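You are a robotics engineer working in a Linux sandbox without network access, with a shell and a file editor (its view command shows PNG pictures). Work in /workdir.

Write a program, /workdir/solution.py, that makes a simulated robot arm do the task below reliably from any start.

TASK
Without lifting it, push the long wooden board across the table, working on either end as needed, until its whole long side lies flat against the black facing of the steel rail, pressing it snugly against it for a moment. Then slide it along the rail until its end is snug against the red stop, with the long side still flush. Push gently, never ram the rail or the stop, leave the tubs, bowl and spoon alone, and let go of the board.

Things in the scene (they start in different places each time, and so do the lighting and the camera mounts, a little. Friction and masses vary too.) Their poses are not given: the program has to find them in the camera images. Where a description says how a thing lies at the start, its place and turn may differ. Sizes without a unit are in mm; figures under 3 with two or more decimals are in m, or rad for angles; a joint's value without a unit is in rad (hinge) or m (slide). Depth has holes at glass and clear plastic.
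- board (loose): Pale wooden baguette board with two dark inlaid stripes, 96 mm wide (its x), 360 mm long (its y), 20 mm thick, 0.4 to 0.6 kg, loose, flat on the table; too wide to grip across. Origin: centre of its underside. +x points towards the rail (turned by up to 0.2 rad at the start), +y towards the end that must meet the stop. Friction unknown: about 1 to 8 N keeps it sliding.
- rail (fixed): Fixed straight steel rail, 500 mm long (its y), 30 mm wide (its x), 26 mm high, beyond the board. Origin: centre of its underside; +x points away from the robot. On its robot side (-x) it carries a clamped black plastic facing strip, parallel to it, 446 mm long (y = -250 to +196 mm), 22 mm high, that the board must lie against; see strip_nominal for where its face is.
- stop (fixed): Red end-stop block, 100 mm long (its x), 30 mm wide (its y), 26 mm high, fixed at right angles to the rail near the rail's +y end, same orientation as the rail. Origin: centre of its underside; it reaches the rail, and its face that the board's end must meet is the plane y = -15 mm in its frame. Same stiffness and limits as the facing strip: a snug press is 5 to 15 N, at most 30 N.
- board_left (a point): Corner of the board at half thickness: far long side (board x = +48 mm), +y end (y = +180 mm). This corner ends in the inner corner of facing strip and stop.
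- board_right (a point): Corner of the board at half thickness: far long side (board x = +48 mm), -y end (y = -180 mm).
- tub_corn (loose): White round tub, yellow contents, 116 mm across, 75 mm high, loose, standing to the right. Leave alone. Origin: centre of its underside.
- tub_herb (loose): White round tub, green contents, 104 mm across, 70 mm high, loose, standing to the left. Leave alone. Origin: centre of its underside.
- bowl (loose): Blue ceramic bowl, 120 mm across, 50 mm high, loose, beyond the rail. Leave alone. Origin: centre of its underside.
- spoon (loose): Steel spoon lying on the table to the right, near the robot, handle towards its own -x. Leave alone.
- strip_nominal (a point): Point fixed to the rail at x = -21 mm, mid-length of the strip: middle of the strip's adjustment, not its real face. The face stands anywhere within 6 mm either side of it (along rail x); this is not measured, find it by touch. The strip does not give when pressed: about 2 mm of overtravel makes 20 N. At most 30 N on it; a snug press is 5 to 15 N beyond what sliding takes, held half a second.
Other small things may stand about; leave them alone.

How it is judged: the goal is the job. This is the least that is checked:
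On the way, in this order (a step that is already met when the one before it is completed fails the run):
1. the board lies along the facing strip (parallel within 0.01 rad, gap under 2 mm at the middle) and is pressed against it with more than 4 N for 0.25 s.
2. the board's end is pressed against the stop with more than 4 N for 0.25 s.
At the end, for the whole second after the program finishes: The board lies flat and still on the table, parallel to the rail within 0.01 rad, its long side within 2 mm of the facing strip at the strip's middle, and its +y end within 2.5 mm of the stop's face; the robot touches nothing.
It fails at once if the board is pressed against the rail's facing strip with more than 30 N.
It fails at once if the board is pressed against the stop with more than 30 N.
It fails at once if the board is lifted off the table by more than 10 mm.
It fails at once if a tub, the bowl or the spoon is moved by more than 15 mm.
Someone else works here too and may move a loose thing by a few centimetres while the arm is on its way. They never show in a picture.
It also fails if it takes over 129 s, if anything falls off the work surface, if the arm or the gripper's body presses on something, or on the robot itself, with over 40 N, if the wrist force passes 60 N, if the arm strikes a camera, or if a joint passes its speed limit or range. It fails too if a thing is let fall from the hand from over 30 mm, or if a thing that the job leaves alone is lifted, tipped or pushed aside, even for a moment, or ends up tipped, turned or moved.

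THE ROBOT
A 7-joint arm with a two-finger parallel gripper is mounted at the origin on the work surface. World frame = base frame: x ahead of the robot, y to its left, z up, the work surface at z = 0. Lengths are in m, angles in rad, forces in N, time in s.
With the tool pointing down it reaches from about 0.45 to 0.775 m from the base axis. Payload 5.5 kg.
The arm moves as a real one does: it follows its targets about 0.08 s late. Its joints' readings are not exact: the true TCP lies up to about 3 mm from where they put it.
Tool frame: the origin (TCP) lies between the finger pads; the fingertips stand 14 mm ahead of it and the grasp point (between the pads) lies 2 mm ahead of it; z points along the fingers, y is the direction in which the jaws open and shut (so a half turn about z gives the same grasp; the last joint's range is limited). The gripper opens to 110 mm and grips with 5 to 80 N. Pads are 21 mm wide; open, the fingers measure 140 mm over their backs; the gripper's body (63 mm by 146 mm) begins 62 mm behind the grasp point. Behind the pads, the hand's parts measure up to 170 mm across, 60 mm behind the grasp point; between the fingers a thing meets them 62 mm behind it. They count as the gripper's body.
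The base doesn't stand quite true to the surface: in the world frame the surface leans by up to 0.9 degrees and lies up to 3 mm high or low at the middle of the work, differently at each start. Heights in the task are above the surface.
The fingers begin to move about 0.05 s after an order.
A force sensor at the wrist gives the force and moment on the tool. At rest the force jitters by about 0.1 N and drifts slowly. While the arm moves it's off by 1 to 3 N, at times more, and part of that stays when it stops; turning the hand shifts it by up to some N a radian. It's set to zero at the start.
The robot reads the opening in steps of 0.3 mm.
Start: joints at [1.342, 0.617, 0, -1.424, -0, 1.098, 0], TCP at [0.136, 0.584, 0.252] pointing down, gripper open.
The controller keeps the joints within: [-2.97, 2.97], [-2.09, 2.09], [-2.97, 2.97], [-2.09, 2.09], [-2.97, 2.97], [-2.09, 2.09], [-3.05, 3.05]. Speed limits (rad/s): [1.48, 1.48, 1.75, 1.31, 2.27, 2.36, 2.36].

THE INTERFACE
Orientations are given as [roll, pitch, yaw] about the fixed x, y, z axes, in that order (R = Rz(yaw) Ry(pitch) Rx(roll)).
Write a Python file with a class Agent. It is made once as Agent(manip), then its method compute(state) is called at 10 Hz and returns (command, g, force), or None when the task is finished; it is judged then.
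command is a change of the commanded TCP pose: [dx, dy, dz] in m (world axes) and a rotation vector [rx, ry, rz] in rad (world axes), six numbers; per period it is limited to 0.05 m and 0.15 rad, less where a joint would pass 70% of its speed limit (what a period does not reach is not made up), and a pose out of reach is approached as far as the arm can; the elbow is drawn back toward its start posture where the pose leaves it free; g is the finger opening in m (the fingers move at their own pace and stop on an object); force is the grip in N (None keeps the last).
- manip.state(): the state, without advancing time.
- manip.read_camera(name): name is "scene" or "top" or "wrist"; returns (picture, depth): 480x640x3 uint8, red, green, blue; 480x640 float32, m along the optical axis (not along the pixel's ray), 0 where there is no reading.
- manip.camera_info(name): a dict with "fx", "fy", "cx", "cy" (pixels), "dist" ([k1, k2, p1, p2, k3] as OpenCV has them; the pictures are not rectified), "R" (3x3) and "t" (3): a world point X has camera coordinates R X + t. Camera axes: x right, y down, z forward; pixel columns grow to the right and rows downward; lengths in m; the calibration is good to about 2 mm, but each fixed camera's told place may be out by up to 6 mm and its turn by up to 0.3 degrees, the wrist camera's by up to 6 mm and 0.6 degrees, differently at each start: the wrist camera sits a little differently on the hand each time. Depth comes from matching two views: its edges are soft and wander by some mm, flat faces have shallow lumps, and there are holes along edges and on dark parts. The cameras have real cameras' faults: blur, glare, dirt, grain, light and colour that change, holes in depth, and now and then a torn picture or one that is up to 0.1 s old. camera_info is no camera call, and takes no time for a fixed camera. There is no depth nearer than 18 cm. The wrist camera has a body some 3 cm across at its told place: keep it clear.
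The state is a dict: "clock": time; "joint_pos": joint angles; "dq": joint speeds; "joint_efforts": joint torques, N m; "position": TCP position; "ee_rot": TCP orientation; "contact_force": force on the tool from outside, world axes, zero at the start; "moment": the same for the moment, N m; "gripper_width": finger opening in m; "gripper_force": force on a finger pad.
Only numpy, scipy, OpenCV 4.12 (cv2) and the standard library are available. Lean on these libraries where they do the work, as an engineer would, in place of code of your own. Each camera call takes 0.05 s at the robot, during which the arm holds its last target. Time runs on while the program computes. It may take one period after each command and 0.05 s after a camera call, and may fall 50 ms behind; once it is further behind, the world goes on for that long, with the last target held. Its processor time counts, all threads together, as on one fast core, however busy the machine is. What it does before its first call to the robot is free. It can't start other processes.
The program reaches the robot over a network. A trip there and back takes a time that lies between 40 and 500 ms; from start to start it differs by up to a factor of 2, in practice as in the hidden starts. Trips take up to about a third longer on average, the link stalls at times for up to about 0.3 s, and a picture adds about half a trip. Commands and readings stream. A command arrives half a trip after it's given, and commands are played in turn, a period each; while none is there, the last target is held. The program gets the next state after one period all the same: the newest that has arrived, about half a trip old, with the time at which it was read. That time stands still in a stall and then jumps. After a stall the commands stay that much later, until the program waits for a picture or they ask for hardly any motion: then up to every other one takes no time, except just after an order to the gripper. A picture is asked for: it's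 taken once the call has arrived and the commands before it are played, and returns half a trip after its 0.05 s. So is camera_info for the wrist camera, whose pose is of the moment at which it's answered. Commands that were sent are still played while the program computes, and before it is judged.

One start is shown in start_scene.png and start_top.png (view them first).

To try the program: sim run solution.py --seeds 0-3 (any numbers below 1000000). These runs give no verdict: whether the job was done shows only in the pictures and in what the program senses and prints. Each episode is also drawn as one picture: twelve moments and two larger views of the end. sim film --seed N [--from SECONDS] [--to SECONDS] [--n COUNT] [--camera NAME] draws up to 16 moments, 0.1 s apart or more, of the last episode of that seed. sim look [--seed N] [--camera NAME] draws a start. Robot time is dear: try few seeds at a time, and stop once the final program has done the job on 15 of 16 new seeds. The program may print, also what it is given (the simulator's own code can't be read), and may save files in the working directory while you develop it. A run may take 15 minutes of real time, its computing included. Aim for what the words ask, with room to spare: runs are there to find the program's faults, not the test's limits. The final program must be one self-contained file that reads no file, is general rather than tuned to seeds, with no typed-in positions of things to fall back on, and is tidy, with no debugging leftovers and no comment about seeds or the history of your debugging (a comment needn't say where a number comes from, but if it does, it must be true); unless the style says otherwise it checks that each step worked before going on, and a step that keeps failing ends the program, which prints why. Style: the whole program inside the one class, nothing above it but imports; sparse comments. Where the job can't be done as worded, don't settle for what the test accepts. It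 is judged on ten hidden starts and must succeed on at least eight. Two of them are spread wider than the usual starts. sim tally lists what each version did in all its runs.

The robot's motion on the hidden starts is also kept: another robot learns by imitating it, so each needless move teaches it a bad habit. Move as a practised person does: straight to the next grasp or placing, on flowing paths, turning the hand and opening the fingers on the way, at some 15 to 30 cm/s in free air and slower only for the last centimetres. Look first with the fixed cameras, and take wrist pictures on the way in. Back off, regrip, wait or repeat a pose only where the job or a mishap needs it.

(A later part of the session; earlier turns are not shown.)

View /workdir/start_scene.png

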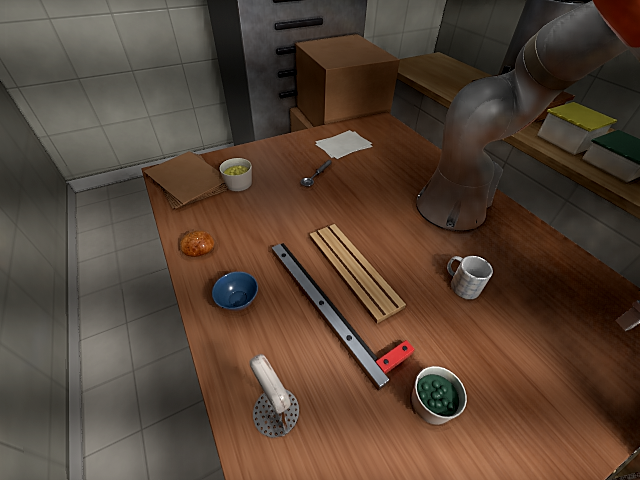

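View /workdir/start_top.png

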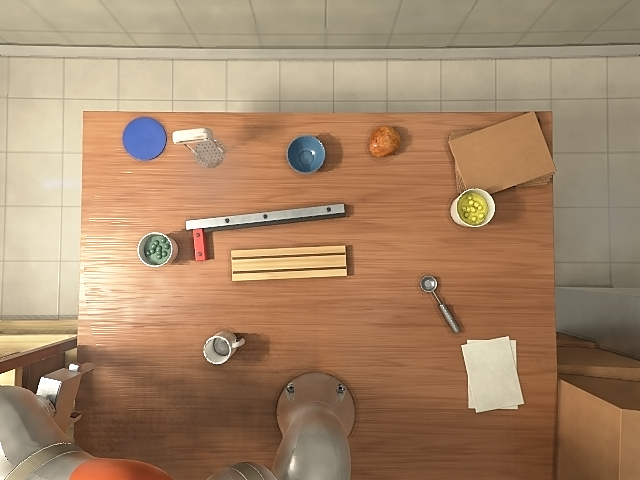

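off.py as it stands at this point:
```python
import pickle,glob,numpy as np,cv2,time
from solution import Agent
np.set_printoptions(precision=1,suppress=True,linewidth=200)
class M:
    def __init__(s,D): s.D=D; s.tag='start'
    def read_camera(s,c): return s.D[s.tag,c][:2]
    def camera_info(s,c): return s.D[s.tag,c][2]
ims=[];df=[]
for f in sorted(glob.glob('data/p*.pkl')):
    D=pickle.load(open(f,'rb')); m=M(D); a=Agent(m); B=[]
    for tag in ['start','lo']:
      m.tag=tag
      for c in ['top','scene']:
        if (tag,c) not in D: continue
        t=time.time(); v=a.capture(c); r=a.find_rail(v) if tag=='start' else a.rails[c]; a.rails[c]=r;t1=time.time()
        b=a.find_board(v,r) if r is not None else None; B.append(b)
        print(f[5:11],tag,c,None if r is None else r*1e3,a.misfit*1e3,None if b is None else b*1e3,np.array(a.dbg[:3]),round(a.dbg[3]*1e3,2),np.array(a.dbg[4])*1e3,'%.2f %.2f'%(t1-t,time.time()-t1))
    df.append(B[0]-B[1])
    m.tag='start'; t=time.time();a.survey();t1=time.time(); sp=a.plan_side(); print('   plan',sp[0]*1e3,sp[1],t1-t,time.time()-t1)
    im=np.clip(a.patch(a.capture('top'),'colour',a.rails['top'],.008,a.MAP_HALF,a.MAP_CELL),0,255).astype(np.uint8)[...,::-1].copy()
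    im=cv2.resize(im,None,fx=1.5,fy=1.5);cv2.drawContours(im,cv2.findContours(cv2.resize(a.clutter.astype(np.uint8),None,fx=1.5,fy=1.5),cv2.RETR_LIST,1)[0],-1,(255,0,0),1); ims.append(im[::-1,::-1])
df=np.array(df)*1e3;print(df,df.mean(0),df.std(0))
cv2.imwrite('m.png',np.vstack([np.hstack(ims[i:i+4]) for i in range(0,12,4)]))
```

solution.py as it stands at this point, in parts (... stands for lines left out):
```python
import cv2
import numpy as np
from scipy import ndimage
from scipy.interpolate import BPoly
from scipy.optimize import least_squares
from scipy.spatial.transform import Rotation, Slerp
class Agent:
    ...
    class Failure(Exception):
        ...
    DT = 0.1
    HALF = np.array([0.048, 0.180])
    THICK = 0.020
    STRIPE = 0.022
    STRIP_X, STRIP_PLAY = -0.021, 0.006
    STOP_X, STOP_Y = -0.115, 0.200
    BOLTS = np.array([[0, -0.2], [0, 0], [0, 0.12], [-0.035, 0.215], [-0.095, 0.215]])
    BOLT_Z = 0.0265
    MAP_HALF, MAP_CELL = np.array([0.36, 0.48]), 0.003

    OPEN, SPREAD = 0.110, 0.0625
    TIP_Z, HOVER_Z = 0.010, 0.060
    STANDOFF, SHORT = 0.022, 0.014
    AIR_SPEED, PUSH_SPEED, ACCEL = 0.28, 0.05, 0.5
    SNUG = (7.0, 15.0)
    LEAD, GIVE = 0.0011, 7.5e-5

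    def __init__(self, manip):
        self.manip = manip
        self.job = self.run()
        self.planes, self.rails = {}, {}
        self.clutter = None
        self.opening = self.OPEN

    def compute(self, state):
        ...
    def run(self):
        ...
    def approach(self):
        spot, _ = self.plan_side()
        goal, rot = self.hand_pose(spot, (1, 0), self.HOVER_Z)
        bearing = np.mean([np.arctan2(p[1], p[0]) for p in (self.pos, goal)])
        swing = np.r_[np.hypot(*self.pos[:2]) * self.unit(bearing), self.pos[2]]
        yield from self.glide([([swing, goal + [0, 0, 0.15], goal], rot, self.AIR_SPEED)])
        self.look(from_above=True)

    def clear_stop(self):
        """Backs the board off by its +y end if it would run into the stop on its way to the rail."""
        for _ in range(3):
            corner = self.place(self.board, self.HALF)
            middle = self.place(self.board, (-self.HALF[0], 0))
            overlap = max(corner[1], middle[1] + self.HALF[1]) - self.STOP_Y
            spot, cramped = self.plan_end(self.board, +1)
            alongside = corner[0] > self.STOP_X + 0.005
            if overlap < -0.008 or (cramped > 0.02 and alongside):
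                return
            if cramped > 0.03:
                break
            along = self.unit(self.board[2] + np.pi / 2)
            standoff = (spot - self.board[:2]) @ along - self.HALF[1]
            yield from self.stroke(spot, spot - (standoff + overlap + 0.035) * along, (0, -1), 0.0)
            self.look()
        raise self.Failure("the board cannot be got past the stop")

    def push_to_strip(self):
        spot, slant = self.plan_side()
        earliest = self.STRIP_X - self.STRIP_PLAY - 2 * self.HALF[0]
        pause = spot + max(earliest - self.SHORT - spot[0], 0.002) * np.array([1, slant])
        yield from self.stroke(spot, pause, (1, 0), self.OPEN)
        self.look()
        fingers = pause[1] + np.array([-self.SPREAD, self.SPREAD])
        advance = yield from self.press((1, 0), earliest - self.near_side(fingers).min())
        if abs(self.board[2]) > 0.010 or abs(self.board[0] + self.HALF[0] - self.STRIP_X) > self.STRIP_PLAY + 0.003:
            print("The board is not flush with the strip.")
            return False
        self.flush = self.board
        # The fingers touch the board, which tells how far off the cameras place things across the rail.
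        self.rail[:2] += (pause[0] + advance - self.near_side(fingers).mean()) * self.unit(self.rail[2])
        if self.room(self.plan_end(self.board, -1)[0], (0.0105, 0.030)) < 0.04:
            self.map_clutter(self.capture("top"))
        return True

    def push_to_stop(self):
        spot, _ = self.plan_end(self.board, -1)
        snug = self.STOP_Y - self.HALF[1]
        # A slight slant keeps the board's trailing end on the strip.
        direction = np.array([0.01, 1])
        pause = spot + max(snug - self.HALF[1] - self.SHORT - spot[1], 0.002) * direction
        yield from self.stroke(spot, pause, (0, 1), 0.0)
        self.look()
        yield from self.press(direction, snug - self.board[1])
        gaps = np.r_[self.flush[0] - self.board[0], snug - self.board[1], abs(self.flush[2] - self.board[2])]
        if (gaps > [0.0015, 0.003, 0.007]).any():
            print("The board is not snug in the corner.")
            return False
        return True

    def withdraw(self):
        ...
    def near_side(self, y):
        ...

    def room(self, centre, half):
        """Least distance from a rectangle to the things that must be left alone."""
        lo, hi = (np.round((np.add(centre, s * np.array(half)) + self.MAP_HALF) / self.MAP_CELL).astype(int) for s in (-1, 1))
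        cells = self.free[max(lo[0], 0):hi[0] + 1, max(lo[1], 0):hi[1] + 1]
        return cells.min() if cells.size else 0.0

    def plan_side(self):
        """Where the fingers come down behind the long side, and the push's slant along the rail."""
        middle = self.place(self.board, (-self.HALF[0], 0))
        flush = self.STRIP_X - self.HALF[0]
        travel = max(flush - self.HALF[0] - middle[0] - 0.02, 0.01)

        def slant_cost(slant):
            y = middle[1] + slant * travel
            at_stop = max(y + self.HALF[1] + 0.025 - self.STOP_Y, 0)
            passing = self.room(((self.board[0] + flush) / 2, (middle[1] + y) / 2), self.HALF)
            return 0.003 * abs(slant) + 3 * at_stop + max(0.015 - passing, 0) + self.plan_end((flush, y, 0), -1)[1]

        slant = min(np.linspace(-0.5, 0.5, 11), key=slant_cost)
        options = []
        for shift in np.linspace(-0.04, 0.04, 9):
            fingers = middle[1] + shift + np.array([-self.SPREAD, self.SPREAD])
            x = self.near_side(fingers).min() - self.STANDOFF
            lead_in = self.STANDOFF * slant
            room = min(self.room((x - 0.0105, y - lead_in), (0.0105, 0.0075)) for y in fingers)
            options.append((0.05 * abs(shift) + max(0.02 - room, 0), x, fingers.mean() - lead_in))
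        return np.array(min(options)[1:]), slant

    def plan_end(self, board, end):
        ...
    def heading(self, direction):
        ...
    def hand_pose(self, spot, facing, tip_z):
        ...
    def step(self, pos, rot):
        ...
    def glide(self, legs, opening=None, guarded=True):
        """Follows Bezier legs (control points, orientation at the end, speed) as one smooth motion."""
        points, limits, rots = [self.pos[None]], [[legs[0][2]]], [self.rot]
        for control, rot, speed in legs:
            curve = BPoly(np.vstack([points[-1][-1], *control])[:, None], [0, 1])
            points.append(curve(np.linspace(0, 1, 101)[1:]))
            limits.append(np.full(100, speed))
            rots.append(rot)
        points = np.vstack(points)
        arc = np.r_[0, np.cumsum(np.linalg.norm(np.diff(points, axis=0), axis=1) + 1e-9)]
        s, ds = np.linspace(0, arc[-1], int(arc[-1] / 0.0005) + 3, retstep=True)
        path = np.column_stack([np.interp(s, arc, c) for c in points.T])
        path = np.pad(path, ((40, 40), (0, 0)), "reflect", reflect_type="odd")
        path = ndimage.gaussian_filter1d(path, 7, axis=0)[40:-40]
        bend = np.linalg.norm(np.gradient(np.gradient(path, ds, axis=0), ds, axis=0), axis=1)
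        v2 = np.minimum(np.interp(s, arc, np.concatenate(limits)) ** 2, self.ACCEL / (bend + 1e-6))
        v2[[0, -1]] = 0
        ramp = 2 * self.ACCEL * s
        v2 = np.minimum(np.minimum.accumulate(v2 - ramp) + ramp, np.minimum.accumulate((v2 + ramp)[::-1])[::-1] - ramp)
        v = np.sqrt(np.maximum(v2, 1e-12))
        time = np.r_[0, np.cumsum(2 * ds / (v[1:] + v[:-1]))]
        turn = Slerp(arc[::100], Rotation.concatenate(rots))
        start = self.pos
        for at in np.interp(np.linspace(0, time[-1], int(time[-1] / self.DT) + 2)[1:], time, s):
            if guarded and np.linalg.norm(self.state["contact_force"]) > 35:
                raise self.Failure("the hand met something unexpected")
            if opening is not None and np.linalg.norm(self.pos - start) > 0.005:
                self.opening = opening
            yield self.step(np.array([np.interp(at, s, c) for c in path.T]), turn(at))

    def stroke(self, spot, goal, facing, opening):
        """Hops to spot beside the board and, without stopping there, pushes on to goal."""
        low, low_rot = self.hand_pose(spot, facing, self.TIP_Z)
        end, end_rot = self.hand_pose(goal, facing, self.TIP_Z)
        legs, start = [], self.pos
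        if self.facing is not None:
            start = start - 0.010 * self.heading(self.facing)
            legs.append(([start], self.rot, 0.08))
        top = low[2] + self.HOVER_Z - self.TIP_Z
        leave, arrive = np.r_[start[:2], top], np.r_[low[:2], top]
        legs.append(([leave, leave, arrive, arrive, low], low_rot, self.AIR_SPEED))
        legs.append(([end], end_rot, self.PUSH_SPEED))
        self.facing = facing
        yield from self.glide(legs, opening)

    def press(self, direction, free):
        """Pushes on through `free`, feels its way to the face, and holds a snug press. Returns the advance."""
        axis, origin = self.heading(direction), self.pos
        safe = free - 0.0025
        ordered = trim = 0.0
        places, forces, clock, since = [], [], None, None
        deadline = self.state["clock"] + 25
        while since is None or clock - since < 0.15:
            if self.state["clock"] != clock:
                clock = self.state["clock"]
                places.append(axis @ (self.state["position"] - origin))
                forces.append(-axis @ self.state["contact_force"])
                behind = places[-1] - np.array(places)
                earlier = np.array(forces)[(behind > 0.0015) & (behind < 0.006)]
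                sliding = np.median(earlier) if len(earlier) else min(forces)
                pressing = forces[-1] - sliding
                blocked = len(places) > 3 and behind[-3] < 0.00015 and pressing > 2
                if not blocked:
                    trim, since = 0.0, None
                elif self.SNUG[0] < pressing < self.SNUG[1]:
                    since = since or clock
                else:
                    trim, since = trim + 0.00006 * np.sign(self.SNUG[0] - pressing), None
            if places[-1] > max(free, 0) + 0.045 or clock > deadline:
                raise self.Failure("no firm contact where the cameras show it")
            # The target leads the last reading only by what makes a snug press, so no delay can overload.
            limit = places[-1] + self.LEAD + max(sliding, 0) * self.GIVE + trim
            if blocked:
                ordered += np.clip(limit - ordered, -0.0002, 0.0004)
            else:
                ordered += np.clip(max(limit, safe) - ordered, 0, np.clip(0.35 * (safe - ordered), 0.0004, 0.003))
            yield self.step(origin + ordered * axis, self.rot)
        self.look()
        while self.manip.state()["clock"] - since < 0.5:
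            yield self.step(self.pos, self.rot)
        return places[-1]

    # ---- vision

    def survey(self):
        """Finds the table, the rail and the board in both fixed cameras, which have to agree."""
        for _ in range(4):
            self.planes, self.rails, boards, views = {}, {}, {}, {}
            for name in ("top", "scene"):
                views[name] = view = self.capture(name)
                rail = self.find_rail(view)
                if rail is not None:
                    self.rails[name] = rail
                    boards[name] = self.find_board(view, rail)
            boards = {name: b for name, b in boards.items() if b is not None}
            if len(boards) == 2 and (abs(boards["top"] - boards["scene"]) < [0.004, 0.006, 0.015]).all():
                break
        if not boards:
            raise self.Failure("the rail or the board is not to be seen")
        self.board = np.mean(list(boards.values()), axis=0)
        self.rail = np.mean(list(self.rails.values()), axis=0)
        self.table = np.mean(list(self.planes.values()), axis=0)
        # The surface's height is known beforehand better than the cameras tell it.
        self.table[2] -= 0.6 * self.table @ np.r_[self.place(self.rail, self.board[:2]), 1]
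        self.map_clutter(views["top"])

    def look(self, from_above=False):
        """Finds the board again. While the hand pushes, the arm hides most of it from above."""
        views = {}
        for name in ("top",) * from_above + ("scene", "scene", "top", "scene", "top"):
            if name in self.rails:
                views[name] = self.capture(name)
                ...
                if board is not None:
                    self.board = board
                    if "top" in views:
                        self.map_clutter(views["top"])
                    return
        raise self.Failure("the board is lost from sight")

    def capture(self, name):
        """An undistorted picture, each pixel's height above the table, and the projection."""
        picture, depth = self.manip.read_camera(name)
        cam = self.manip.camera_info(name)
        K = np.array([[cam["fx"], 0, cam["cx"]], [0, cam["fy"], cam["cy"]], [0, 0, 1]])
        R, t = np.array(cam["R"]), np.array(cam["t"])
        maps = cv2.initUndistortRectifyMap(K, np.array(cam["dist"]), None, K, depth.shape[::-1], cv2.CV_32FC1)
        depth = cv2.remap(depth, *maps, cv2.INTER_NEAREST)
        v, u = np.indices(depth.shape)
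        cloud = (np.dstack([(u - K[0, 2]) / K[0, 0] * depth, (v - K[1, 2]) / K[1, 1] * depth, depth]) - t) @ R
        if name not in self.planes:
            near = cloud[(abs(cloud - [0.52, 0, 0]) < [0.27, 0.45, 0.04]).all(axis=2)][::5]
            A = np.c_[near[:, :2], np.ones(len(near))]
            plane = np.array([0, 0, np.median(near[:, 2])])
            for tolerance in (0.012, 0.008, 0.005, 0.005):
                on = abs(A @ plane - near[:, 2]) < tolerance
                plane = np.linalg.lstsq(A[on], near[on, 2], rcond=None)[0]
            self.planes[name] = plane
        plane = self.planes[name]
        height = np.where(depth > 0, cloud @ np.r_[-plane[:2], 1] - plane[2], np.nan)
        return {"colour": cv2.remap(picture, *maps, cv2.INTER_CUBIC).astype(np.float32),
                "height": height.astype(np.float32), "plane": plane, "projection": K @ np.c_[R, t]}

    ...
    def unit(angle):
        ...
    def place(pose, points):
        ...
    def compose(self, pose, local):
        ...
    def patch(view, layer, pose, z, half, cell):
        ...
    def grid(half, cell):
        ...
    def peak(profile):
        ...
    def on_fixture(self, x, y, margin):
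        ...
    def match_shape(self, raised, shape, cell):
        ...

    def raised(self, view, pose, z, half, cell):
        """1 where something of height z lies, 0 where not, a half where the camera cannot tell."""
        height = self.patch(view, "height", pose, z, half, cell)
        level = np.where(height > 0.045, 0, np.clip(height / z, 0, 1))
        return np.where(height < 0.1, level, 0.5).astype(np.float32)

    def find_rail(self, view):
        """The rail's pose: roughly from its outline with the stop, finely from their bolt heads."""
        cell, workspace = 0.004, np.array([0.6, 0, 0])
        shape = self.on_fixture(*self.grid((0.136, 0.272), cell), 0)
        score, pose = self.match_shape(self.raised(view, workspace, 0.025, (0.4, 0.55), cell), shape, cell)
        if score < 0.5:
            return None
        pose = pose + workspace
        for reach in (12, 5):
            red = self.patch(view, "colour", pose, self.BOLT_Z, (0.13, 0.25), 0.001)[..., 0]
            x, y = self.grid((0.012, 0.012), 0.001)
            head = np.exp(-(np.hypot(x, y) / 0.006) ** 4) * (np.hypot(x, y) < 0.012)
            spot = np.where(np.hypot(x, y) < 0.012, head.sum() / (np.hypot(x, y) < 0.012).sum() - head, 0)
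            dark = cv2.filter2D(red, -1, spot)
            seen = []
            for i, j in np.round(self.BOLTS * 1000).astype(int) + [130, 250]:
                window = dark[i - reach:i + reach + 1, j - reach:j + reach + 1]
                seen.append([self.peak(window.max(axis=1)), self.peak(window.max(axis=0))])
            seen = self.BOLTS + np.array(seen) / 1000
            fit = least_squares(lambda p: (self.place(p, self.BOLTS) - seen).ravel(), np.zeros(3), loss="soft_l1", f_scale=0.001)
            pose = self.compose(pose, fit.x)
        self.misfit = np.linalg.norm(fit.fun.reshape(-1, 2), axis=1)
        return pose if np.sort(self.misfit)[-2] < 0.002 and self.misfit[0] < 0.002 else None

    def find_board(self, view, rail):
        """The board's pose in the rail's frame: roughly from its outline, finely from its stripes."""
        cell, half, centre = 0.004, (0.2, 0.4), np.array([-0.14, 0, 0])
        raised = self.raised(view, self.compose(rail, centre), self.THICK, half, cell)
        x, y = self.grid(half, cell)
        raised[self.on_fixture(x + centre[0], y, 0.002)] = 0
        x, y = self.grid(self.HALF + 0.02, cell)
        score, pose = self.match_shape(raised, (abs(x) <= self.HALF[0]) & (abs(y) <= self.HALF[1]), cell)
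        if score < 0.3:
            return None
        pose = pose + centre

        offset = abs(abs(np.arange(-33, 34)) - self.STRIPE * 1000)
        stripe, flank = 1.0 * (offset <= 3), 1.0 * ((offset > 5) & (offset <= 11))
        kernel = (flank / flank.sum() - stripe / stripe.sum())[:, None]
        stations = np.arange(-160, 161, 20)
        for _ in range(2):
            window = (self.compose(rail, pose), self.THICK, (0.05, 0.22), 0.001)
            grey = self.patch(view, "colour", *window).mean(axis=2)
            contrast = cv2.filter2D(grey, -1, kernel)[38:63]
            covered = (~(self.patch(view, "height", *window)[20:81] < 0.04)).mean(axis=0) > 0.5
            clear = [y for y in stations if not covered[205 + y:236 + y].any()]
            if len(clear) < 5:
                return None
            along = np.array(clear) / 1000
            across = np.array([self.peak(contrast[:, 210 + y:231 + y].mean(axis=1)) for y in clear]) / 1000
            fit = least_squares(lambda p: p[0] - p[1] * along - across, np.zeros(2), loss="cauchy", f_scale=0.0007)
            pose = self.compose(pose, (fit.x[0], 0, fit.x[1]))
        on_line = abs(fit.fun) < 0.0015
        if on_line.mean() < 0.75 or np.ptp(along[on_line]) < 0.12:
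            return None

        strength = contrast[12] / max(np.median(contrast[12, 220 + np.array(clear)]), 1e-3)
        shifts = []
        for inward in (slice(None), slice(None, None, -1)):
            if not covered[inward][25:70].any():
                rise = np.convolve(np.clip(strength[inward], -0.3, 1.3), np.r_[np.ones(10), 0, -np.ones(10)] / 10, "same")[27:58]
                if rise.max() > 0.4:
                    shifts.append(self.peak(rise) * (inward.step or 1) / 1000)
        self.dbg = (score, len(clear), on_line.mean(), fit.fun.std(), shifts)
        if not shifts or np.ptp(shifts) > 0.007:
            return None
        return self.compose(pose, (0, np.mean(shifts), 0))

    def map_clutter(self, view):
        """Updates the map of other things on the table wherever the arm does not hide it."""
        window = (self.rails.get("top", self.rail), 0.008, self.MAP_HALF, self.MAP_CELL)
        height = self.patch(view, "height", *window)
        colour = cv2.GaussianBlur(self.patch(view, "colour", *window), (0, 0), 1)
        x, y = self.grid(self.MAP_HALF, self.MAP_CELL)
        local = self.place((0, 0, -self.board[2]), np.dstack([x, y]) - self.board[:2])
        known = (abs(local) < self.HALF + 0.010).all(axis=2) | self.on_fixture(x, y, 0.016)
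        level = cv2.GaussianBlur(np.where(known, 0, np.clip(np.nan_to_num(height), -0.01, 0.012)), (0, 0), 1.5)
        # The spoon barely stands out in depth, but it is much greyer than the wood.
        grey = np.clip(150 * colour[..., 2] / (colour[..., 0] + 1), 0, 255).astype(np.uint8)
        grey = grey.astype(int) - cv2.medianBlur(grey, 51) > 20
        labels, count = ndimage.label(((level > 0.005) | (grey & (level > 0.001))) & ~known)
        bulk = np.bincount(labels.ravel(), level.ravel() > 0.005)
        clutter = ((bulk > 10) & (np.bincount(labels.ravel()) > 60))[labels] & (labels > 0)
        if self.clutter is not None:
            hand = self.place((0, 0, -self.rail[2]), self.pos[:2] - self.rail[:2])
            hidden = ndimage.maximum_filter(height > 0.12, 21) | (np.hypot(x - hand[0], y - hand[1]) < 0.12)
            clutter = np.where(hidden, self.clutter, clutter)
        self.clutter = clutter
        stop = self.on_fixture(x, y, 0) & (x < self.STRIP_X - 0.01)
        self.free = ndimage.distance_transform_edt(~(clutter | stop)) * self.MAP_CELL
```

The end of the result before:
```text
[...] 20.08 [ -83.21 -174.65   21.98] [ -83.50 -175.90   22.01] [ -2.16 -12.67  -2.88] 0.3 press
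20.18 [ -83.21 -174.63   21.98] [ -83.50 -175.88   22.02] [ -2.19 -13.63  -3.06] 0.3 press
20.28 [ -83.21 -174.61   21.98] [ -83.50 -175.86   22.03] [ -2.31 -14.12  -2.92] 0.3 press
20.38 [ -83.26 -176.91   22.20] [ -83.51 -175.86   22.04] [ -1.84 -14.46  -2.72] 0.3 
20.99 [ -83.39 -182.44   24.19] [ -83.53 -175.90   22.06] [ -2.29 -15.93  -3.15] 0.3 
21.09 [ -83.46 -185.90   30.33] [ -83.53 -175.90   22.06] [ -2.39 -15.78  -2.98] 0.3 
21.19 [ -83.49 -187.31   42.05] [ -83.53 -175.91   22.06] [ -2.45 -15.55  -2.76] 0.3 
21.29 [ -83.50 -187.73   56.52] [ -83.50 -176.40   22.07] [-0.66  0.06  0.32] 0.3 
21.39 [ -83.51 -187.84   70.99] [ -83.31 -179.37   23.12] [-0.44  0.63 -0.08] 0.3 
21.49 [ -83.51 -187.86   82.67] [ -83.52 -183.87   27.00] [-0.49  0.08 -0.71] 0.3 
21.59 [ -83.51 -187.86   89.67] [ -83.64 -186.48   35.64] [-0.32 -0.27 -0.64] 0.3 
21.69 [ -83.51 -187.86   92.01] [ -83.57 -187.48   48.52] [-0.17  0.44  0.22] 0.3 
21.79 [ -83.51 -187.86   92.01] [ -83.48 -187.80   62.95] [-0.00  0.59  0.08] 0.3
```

```bash
cd /workdir; python3 - <<'E'
s=open('solution.py').read()
def rep(a,b):
    global s
    assert s.count(a)==1,a
    s=s.replace(a,b)
rep("SNUG = (7.0, 15.0)","SNUG = (8.0, 15.0)")
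rep("0.0011, 7.5e-5","0.00098, 7.5e-5")
rep("        start = self.pos\n        for at","        for at")
rep("np.linalg.norm(self.pos - start) > 0.005:","self.pos[2] > path[-1, 2] + 0.025:")
open('solution.py','w').write(s)
w=open('wrap.txt').read()
w=w.replace("""        s.tag=''
        print('   press""","""        s.tag=''; s.pk=len(s.L)
        print('   press""").replace("""        if r is None:
""","""        if getattr(s,'pk',None) and len(s.L)>s.pk: print('   held F',st['contact_force'],'slide',s.L[s.pk-14][0]['contact_force']); s.pk=None
        if r is None:
""")
open('wrap.txt','w').write(w)
E
cat solution.py wrap.txt > dbg.py; sim run dbg.py --seeds 9-12
```

```text
seed 9: ran (20.49 s, 0.26 s of it while the program computed)
  peaks (forces smoothed over 0.04 s; joint_speed as a share of its limit): {'wrist_N': 15.89, 'joint_speed': 0.31}
  printed:
    t 0.0 top board [-142.1  -35.6 -179.4]
    t 0.0 scene board [-141.5  -35.6 -177.7]
    t 4.1 top board None
    t 4.1 scene board [-141.5  -35.5 -177.7]
       stroke [-222.   -27.1] [-137.   -27.1] (1, 0)
    t 7.2 scene board [-89.8 -26.4  -5.7]
    t 11.3 scene board [-71.3 -26.2   0.5]
       press free 15.2 advance 16.5 took 4.1 F [-12.5  -3.3   9. ]
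       stroke [ -89.2 -228.2] [ -88.6 -174. ] (0, 1)
       held F [-12.5  -3.3   9. ] slide [-1.2 -0.3 -0.7]
    t 14.8 scene board [-71.3   5.6   0.6]
    t 17.6 scene board [-71.3  20.6   0.5]
       press free 14.4 advance 13.2 took 2.8 F [ -0.9 -15.6  -1.9]
       held F [ -0.9 -15.6  -1.9] slide [-2.  -2.  -0.3]
    Done: the board lies against the strip and the stop.
    data/r12755.pkl rail [582.5  92.5  66.3] table [-9.2 -4.3  4.3] q4max 2.041
seed 10: ran (20.82 s, 0.83 s of it while the program computed)
  peaks (forces smoothed over 0.04 s; joint_speed as a share of its limit): {'wrist_N': 19.95, 'joint_speed': 0.4}
  printed:
    t 0.0 top board [-126.6  -18.6   27.8]
    t 0.0 top board [-126.7  -18.6   27.8]
    t 0.0 top board [-126.6  -18.5   27.5]
    t 0.0 top board [-126.6  -18.6   27.5]
    t 8.8 top board [-126.6  -18.6   27.5]
       stroke [-198.3  -19.9] [-137.   -19.9] (1, 0)
    t 11.3 top board [-95.3 -20.2  -7.7]
    t 17.2 top board None
    t 17.2 top board None
    Stopped: the board is lost from sight
    data/r26176.pkl rail [ 617.1 -111.7  -86.1] table [-10.8   9.1   6.7] q4max 2.028
seed 11: ran (24.37 s, 0.3 s of it while the program computed)
  peaks (forces smoothed over 0.04 s; joint_speed as a share of its limit): {'wrist_N': 20.32, 'joint_speed': 0.38}
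  printed:
    t 0.0 top board [-136.1  -40.3   55.7]
    t 0.0 scene board [-136.3  -41.1   57.8]
    t 4.6 top board [-136.1  -41.2   56.2]
       stroke [-209.5  -43.9] [-137.   -43.9] (1, 0)
    t 7.2 scene board [-94.9 -44.   -2.8]
    t 14.6 scene board [-64.8 -43.7  -1. ]
       press free 20.1 advance 28.4 took 7.4 F [-14.2  -0.1  12.5]
       stroke [ -83.  -245.7] [ -82.3 -174. ] (0, 1)
       held F [-14.2  -0.1  12.5] slide [-1.5  0.3  2.1]
    t 18.4 scene board [-64.8  -0.2  -1. ]
    t 21.5 scene board [-64.8  19.9  -0.9]
       press free 20.2 advance 18.8 took 3.1 F [ -3.8 -13.5  -1.6]
       held F [ -3.8 -13.5  -1.6] slide [-2.2 -2.   1.2]
    Done: the board lies against the strip and the stop.
    data/r2091.pkl rail [ 611.2  -86.9 -109.1] table [ 2.8 -6.  -3. ] q4max 2.040
seed 12: ran (26.01 s, 0.29 s of it while the program computed)
  peaks (forces smoothed over 0.04 s; joint_speed as a share of its limit): {'wrist_N': 17.57, 'joint_speed': 0.36}
  printed:
    t 0.0 top board [-129.3  -60.2 -143.5]
    t 0.0 scene board [-128.9  -59.7 -140.7]
    t 4.7 top board None
    t 4.7 scene board [-128.9  -59.8 -140.8]
       stroke [-207.3  -64. ] [-137.   -28.9] (1, 0)
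    t 8.0 scene board [-87.9 -33.2 -58.8]
    t 15.6 scene board [-66.9 -29.3   0.8]
       press free 16.4 advance 22.5 took 7.6 F [-12.2  -1.    6.6]
       stroke [-102.7 -223.3] [-102.2 -174. ] (0, 1)
       held F [-12.2  -1.    6.6] slide [-1.4  0.8 -0.6]
    t 19.6 scene board [-66.9   5.2   0.7]
    t 22.9 scene board [-66.9  20.3   0.7]
       press free 14.8 advance 13.4 took 3.3 F [ -5.  -15.7  -2.1]
       held F [ -5.  -15.7  -2.1] slide [-2.9 -1.6  0.3]
    Done: the board lies against the strip and the stop.
    data/r8989.pkl rail [563.3 -40.9 -77. ] table [12.1 -7.3 -7.1] q4max 2.044
seed 9 drawn, picture: /workdir/pics/film_18_9.png
seed 10 drawn, picture: /workdir/pics/film_18_10.png
seed 11 drawn, picture: /workdir/pics/film_18_11.png
seed 12 drawn, picture: /workdir/pics/film_18_12.png
4 run
```

```bash
cd /workdir; cat > chk.py <<'E'
import pickle,sys,numpy as np,cv2
from solution import Agent
np.set_printoptions(precision=1,suppress=True,linewidth=200)
class M:
    def read_camera(s,c): return s.p[2],s.p[3].astype(np.float32)
    def camera_info(s,c): return s.p[4]
D=pickle.load(open(sys.argv[1],'rb')); m=M(); a=Agent(m); ims=[]
for p in D['pics'][:4]:
    m.p=p; v=a.capture(p[0]); r=a.find_rail(v); print(p[0],r,a.misfit*1e3)
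    ims.append(np.clip(cv2.resize(a.patch(v,'colour',D['rail'],.0265,(.13,.28),.001),None,fx=1.7,fy=1.7),0,255).astype(np.uint8)[...,::-1])
cv2.imwrite('m.png',np.vstack([np.hstack(ims[:2]),np.hstack(ims[2:])]))
E
python3 chk.py data/r26176.pkl; sim film --seed 12 --from 5 --to 20 --n 8 --camera top
```

View /workdir/m.png

View /workdir/pics/film_18_12.png

```text
top [ 0.6 -0.1 -0.1] [0.8 0.5 0.1 0.4 1.2]
scene None [2.2 0.6 0.2 0.9 0.9]
top [ 0.6 -0.1 -0.1] [0.8 0.5 0.1 0.4 1.1]
scene None [2.2 0.4 0.1 0.9 0.9]
picture: /workdir/pics/part_1_12.png
```

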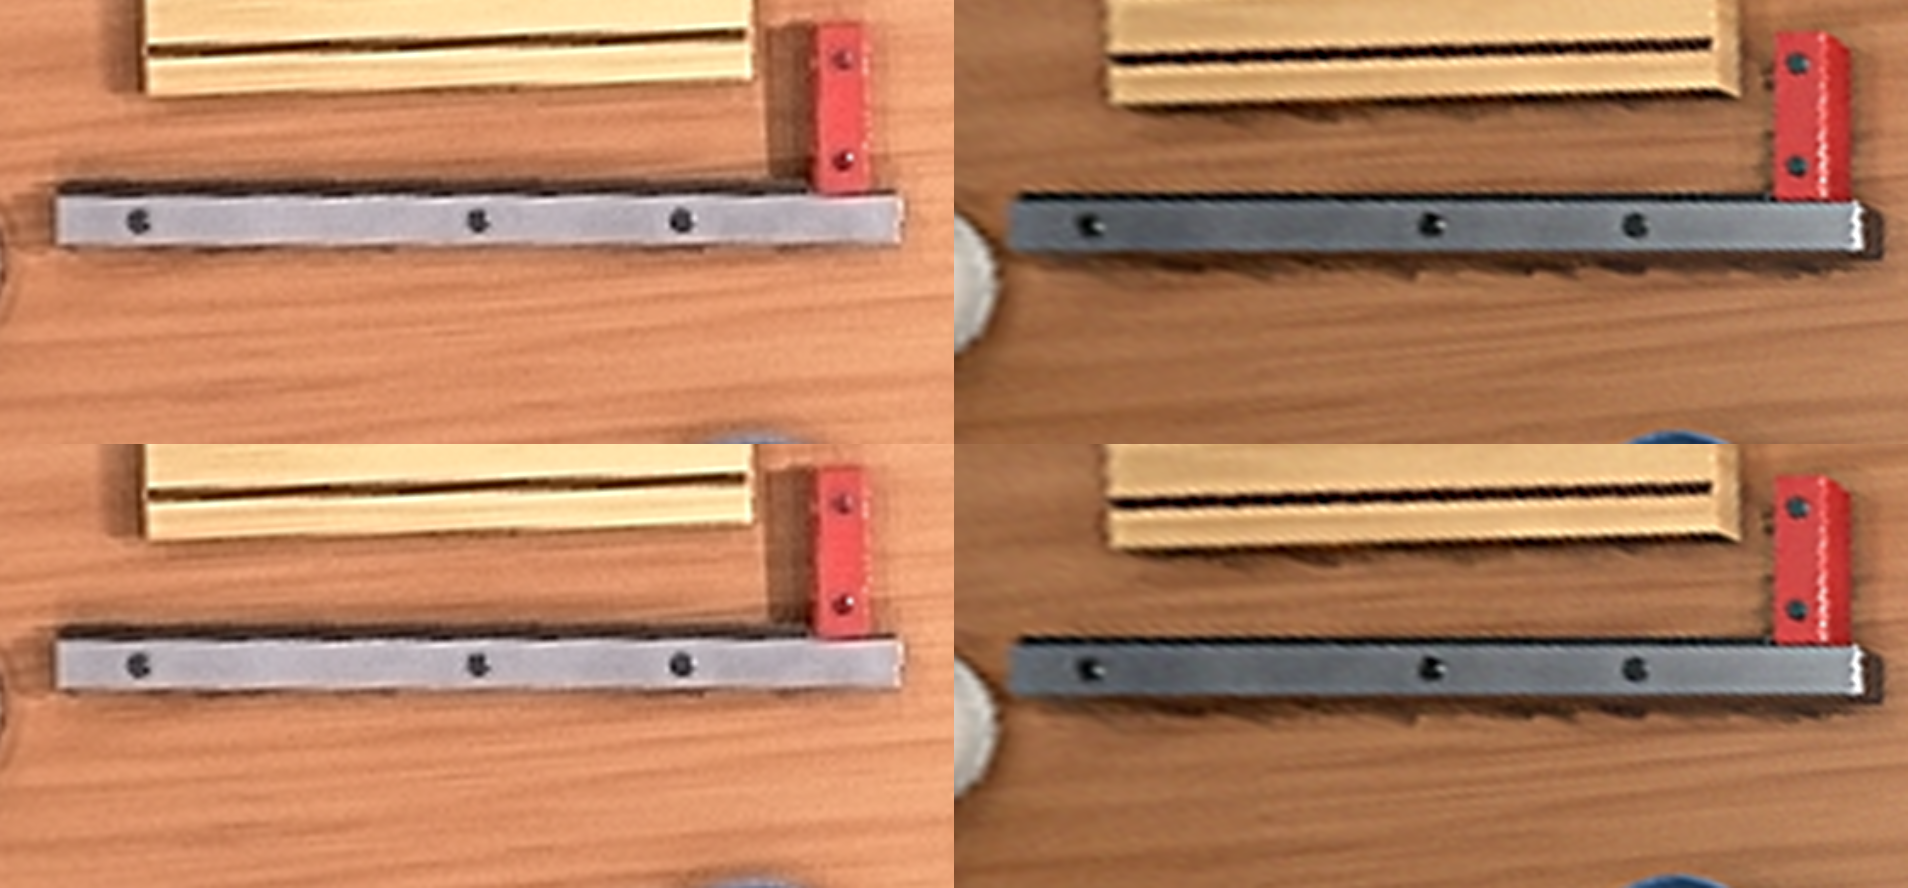

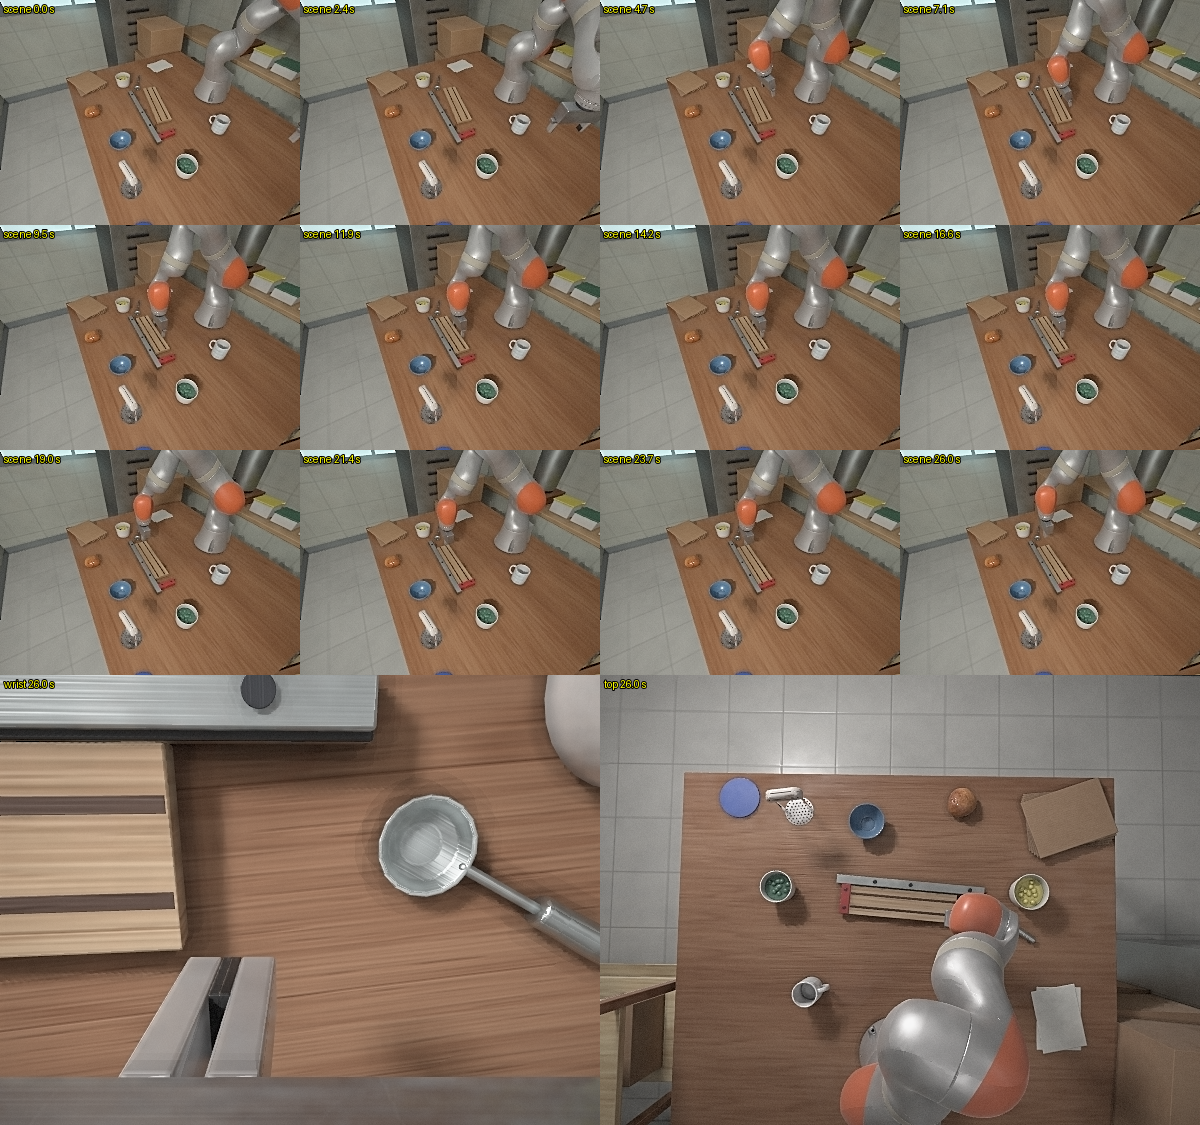

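```bash
cd /workdir; python3 - <<'E'
s=open('solution.py').read()
def rep(a,b):
    global s
    assert s.count(a)==1,a
    s=s.replace(a,b)
def between(a,b,new):
    global s
    i=s.index(a); j=s.index(b,i); s=s[:i]+new+s[j:]
rep("0.022, 0.014","0.022, 0.017")
rep("        self.look(from_above=True)\n","""        self.look()
        self.recheck_clutter(self.board[:2] - [0.01, 0], self.HALF + [0.04, 0])
""")
rep('''        if self.room(self.plan_end(self.board, -1)[0], (0.0105, 0.030)) < 0.04:
            self.map_clutter(self.capture("top"))
''','''        self.recheck_clutter(self.plan_end(self.board, -1)[0], (0.0105, 0.030))
''')
rep('''        yield from self.glide(legs, opening)
''','''        yield from self.glide(legs, opening)
        # The arm lags and a picture may be 0.1 s old: it has to show the board at rest.
        for _ in range(2):
            yield self.step(self.pos, self.rot)
        self.look()
''')
rep("(0, -1), 0.0)\n            self.look()\n","(0, -1), 0.0)\n")
rep("(1, 0), self.OPEN)\n        self.look()\n","(1, 0), self.OPEN)\n")
rep("(0, 1), 0.0)\n        self.look()\n","(0, 1), 0.0)\n")
rep("pushes on to goal.\"","pushes on to goal and looks.\"")
rep("safe = free - 0.0025","safe = min(free, self.SHORT + 0.010) - 0.0025")
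rep('while self.manip.state()["clock"] - since','while self.state["clock"] - since')
between("    def survey","        self.table = np.mean",'''    def survey(self):
        """Finds the table, the rail and the board in both fixed cameras, which have to agree."""
        for _ in range(3):
            self.planes, views, rails, boards, trusted = {}, {}, {}, {}, []
            for name in ("top", "scene"):
                views[name] = self.capture(name)
                rails[name], bolted = self.find_rail(views[name])
                board = None if rails[name] is None else self.find_board(views[name], rails[name])
                if board is not None:
                    boards[name] = board
                    trusted += [board] * bolted
            if len(trusted) == 2 and (np.ptp(trusted, axis=0) < [0.003, 0.005, 0.012]).all():
                break
        if not trusted:
            raise self.Failure("the rail or the board is not to be seen")
        self.board = np.mean(trusted, axis=0)
        # Each camera keeps its own rail pose, so that its mounting error drops out of the gaps it measures.
        rail_on_board = np.r_[self.place((0, 0, -self.board[2]), -self.board[:2]), -self.board[2]]
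        for name, board in boards.items():
            self.rails[name] = self.compose(self.compose(rails[name], board), rail_on_board)
            self.bolts[name] = self.find_bolts(views[name], self.rails[name], 8)
        self.rail = np.mean(list(self.rails.values()), axis=0)
''')
rep("self.planes, self.rails = {}, {}\n        self.clutter","self.planes, self.rails, self.bolts = {}, {}, {}\n        self.clutter")
between("    def look(","    def capture",'''    def look(self):
        """Finds the board again; the top camera is second choice, as the arm hides much from it."""
        for name in ("scene", "scene", "top", "scene", "top", "top"):
            if name in self.rails:
                view = self.capture(name)
                # Bolts that seem to have moved give a torn picture away.
                steady = np.linalg.norm(self.find_bolts(view, self.rails[name], 8) - self.bolts[name], axis=1) < 0.002
                board = self.find_board(view, self.rails[name]) if steady.sum() >= 3 else None
                if board is not None:
                    self.board, self.state = board, self.manip.state()
                    return
        raise self.Failure("the board is lost from sight")

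    def recheck_clutter(self, centre, half):
        """Looks again if something stood so near that it may since have been moved into the way."""
        if self.room(centre, half, self.distance_to(self.clutter)) < 0.04:
            self.map_clutter(self.capture("top"))

''')
between("    def find_rail","    def find_board",'''    def find_bolts(self, view, rail, reach):
        """The dark bolt heads of rail and stop in the frame `rail`, each sought within `reach` mm."""
        radius = np.hypot(*self.grid((0.012, 0.012), 0.001))
        head, disc = np.exp(-(radius / 0.006) ** 4), radius < 0.012
        red = self.patch(view, "colour", rail, self.BOLT_Z, (0.13, 0.25), 0.001)[..., 0]
        dark = cv2.filter2D(red, -1, disc / disc.sum() - head / head.sum())
        offsets = []
        for i, j in np.round(self.BOLTS * 1000).astype(int) + [130, 250]:
            window = dark[i - reach:i + reach + 1, j - reach:j + reach + 1]
            offsets.append([self.peak(window.max(axis=1)), self.peak(window.max(axis=0))])
        return self.BOLTS + np.array(offsets) / 1000

    def find_rail(self, view):
        """The rail's pose, roughly from its outline and finely from its bolts, and whether these fit."""
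        cell, workspace = 0.004, np.array([0.6, 0, 0])
        shape = self.on_fixture(*self.grid((0.136, 0.272), cell), 0)
        score, pose = self.match_shape(self.raised(view, workspace, 0.025, (0.4, 0.55), cell), shape, cell)
        if score < 0.5:
            return None, False
        pose = pose + workspace
        # Along the rail only the stop's place matters.
        weights = np.c_[np.ones(5), np.where(self.BOLTS[:, 1] > 0.1, 1, 0.4)]
        for reach in (12, 5):
            seen = self.find_bolts(view, pose, reach)
            fit = least_squares(lambda p: (weights * (self.place(p, self.BOLTS) - seen)).ravel(),
                                np.zeros(3), loss="soft_l1", f_scale=0.001)
            pose = self.compose(pose, fit.x)
        fits = np.linalg.norm(fit.fun.reshape(-1, 2), axis=1) < 0.0025
        return pose, bool(fits[0] and fits.sum() >= 4)

''')
between("    def room(","    def plan_side",'''    def distance_to(self, mask):
        return ndimage.distance_transform_edt(~mask) * self.MAP_CELL

    def room(self, centre, half, distances=None):
        """Least distance from a rectangle to the stop and the things that must be left alone."""
        corners = np.add(centre, np.outer((-1, 1), half)) + self.MAP_HALF
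        lo, hi = np.maximum(np.round(corners / self.MAP_CELL).astype(int), 0)
        cells = (self.free if distances is None else distances)[lo[0]:hi[0] + 1, lo[1]:hi[1] + 1]
        return cells.min() if cells.size else 0.0

''')
rep("ndimage.distance_transform_edt(~(clutter | stop)) * self.MAP_CELL","self.distance_to(clutter | stop)")
rep("        self.dbg = (score, len(clear), on_line.mean(), fit.fun.std(), shifts)\n","")
open('solution.py','w').write(s)
w=open('wrap.txt').read()
w=w.replace("        if r is None:\n","        if r is None:\n            s.look()\n")
w=w.replace("s.pk=len(s.L)","s.pk=len(s.L)").replace(",'slide',s.L[s.pk-14][0]['contact_force']","").replace("s.pics[-1][0],'board'","len(s.pics),s.pics[-1][0],'board'")
open('wrap.txt','w').write(w)
E
cat > off.py <<'E'
import pickle,glob,numpy as np
from solution import Agent
np.set_printoptions(precision=1,suppress=True,linewidth=200)
class M:
    def __init__(s,D): s.D=D; s.n=0
    def read_camera(s,c): s.n+=1; return s.D['start',c][:2]
    def camera_info(s,c): return s.D['start',c][2]
for f in sorted(glob.glob('data/p*.pkl')):
    m=M(pickle.load(open(f,'rb'))); a=Agent(m); a.survey(); sp=a.plan_side()
    print(f,m.n,a.board*1e3,sp[0]*1e3,sp[1],a.room(a.board[:2]-[.01,0],a.HALF+[.04,0],a.distance_to(a.clutter)))
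E
python3 off.py; cat solution.py wrap.txt > dbg.py; sim run dbg.py --seeds 20-24
```

```text
data/p12461.pkl 2 [-138.8  -14.7  -25.1] [-210.3  -13.5] 0.0 0.05770615218501403
data/p12755.pkl 2 [-141.7  -35.4 -178.2] [-222.2  -26.9] 0.0 0.10261578825892242
data/p15567.pkl 2 [-140.8  -44.4  -87.5] [-216.1  -40.2] 0.0 0.08061017305526642
data/p2091.pkl 2 [-136.2  -40.6   57. ] [-209.7  -43.4] 0.0 0.050911688245431415
data/p23631.pkl 2 [-124.6  -26.9  -23.1] [-196.1  -25.8] 0.0 0.07200000000000001
data/p26176.pkl 2 [-126.6  -18.6   27.2] [-198.3  -19.9] 0.0 0.036000000000000004
data/p26968.pkl 2 [-140.9  -47.9 -112.9] [-217.6  -42.5] 0.0 0.018000000000000002
data/p31384.pkl 2 [-151.6  -40.1  -25.2] [-223.1  -38.9] 0.0 0.063
data/p34211.pkl 2 [-153.7  -22.2  -60.7] [-227.4  -19.2] 0.0 0.037589892258425
data/p37839.pkl 2 [-151.3  -56.9 -175.6] [-231.6  -48.5] 0.0 0.08700000000000001
data/p7822.pkl 2 [-135.3  -31.1  -24. ] [-206.7  -30. ] 0.0 0.153
data/p8989.pkl 2 [-129.1  -60.1 -142.2] [-207.6  -64.2] 0.5 0.018000000000000002
seed 20: ran (28.18 s, 0.54 s of it while the program computed)
  peaks (forces smoothed over 0.04 s; joint_speed as a share of its limit): {'wrist_N': 18.3, 'joint_speed': 0.35}
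  printed:
    t 0.0 1 top board [-141.9  -28.   -70.2]
    t 0.0 2 scene board [-142.3  -29.3  -71.2]
    t 4.6 3 scene board [-142.1  -28.7  -70.7]
       stroke [-216.4  -25.3] [-140.   -25.3] (1, 0)
    t 7.6 4 scene board [-93.8 -25.6  -5.9]
    t 16.1 5 scene board [-67.9 -25.2   0.7]
       press free 19.2 advance 25.7 took 8.4 F [-14.3  -2.7  10.5]
       stroke [ -85.7 -227.2] [ -85.2 -177. ] (0, 1)
       held F [-12.1  -1.4   8.2]
    t 19.9 6 scene board [-67.9  -3.4   0.5]
    t 24.5 7 scene board [-67.9  20.8   0.5]
       press free 23.4 advance 23.5 took 4.6 F [ -0.6 -15.2  -1.8]
       held F [ -0.2 -12.8  -1.5]
    Done: the board lies against the strip and the stop.
    t 26.0 8 scene board [-67.9  19.9   0.4]
    data/r35379.pkl rail [664.7  38.6   4.6] table [ 10.1 -12.2  -5.8] q4max 1.987
seed 21: ran (22.62 s, 0.53 s of it while the program computed)
  peaks (forces smoothed over 0.04 s; joint_speed as a share of its limit): {'wrist_N': 16.58, 'joint_speed': 0.36}
  printed:
    t 0.0 1 top board [-135.1  -49.8  178.5]
    t 0.0 2 scene board [-135.1  -50.9  178.8]
    t 4.4 3 scene board [-135.1  -50.4  178.6]
       stroke [-215.6  -58.9] [-140.   -58.9] (1, 0)
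    t 7.2 4 scene board [-89.1 -60.7  -5.6]
    t 12.3 5 scene board [-70.5 -60.5   1.3]
       press free 14.4 advance 18.2 took 5.1 F [-13.5  -1.3   9.5]
       stroke [ -88.2 -262.5] [ -87.4 -177. ] (0, 1)
       held F [-12.5  -0.8   8.6]
    t 16.6 6 scene board [-70.6   0.5   1.1]
    t 19.5 7 scene board [-70.6  19.8   1.1]
       press free 19.5 advance 18.0 took 2.9 F [ -2.7 -13.8  -1.8]
       held F [ -2.6 -13.8  -1.7]
    Done: the board lies against the strip and the stop.
    t 20.8 8 scene board [-70.6  20.    1.1]
    data/r37477.pkl rail [679.9 -16.  -99.8] table [-9.2 -3.7  5.6] q4max 1.933
seed 22: ran (25.19 s, 0.45 s of it while the program computed)
  peaks (forces smoothed over 0.04 s; joint_speed as a share of its limit): {'wrist_N': 17.9, 'joint_speed': 0.4}
  printed:
    t 0.0 1 top board [-138.6  -29.1   -7.9]
    t 0.0 2 scene board [-138.4  -29.5   -9. ]
    t 4.7 3 scene board [-138.5  -29.2   -8.2]
       stroke [-209.   -28.8] [-140.   -28.8] (1, 0)
    t 7.7 4 scene board [-98.1 -29.   -7.5]
    t 14.4 5 scene board [-68.7 -29.   -0.2]
       press free 23.6 advance 29.1 took 6.7 F [-14.7  -5.    9.5]
       stroke [ -86.8 -231. ] [ -86.2 -177. ] (0, 1)
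       held F [-13.5  -3.9   8.3]
    t 18.1 6 scene board [-68.7   2.4  -0.5]
    t 21.9 7 scene board [-68.8  20.   -0.5]
       press free 17.6 advance 17.8 took 3.8 F [ -3.6 -17.5  -2.8]
       held F [ -3.  -15.1  -2.4]
    Done: the board lies against the strip and the stop.
    t 23.2 8 scene board [-68.7  20.2  -0.4]
    data/r12233.pkl rail [ 543.9 -104.7   35.3] table [-8.2 -3.8  2.7] q4max 2.048
seed 23: ran (26.6 s, 0.53 s of it while the program computed)
  peaks (forces smoothed over 0.04 s; joint_speed as a share of its limit): {'wrist_N': 18.83, 'joint_speed': 0.34}
  printed:
    t 0.0 1 top board [-141.4  -38.7 -157.3]
    t 0.0 2 scene board [-141.1  -39.9 -156.9]
    t 4.8 3 scene board [-141.2  -39.3 -157.2]
       stroke [-220.6  -31.8] [-140.   -31.8] (1, 0)
    t 8.0 4 scene board [-93.6 -31.7  -9.3]
    t 14.6 5 scene board [-70.9 -31.4  -0.2]
       press free 19.2 advance 22.3 took 6.5 F [-15.1  -2.7   8.2]
       stroke [ -88.9 -233.3] [ -88.3 -177. ] (0, 1)
       held F [-13.5  -1.5   6.7]
    t 18.6 6 scene board [-70.9  -0.7  -0.1]
    t 22.9 7 scene board [-70.9  19.6  -0.2]
       press free 20.7 advance 20.7 took 4.3 F [ -5.6 -18.1  -2.6]
       held F [ -4.8 -15.1  -2.9]
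    Done: the board lies against the strip and the stop.
    t 24.5 8 scene board [-70.9  20.1  -0.1]
    data/r2078.pkl rail [597.6 -69.7 -96.2] table [ 6.5 -5.9 -3.6] q4max 2.043
seed 24: ran (24.88 s, 0.45 s of it while the program computed)
  peaks (forces smoothed over 0.04 s; joint_speed as a share of its limit): {'wrist_N': 19.39, 'joint_speed': 0.31}
  printed:
    t 0.0 1 top board [-130.6  -24.3  159.4]
    t 0.0 2 scene board [-130.1  -23.7  159.4]
    t 4.3 3 scene board [-130.3  -24.   159.3]
       stroke [-209.7  -31.6] [-140.   -31.6] (1, 0)
    t 6.9 4 scene board [-93.4 -33.2  -3.3]
    t 13.4 5 scene board [-69.8 -32.7  -0.4]
       press free 18.6 advance 23.6 took 6.5 F [-14.2  -3.5  10.3]
       stroke [ -87.8 -234.7] [ -87.3 -177. ] (0, 1)
       held F [-12.9  -2.6   9. ]
    t 17.2 6 scene board [-69.8   6.4  -0.4]
    t 21.5 7 scene board [-69.8  20.9  -0.3]
       press free 13.6 advance 14.5 took 4.3 F [ -3.6 -18.8  -2.3]
       held F [ -3.6 -16.4  -1.7]
    Done: the board lies against the strip and the stop.
    t 22.9 8 scene board [-69.8  20.4  -0.4]
    data/r18419.pkl rail [597.5  49.2   3.6] table [ 7.9 12.3 -4.9] q4max 2.044
seed 20 drawn, picture: /workdir/pics/film_23_20.png
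seed 21 drawn, picture: /workdir/pics/film_23_21.png
seed 22 drawn, picture: /workdir/pics/film_23_22.png
seed 23 drawn, picture: /workdir/pics/film_23_23.png
seed 24 drawn, picture: /workdir/pics/film_23_24.png
5 run
```

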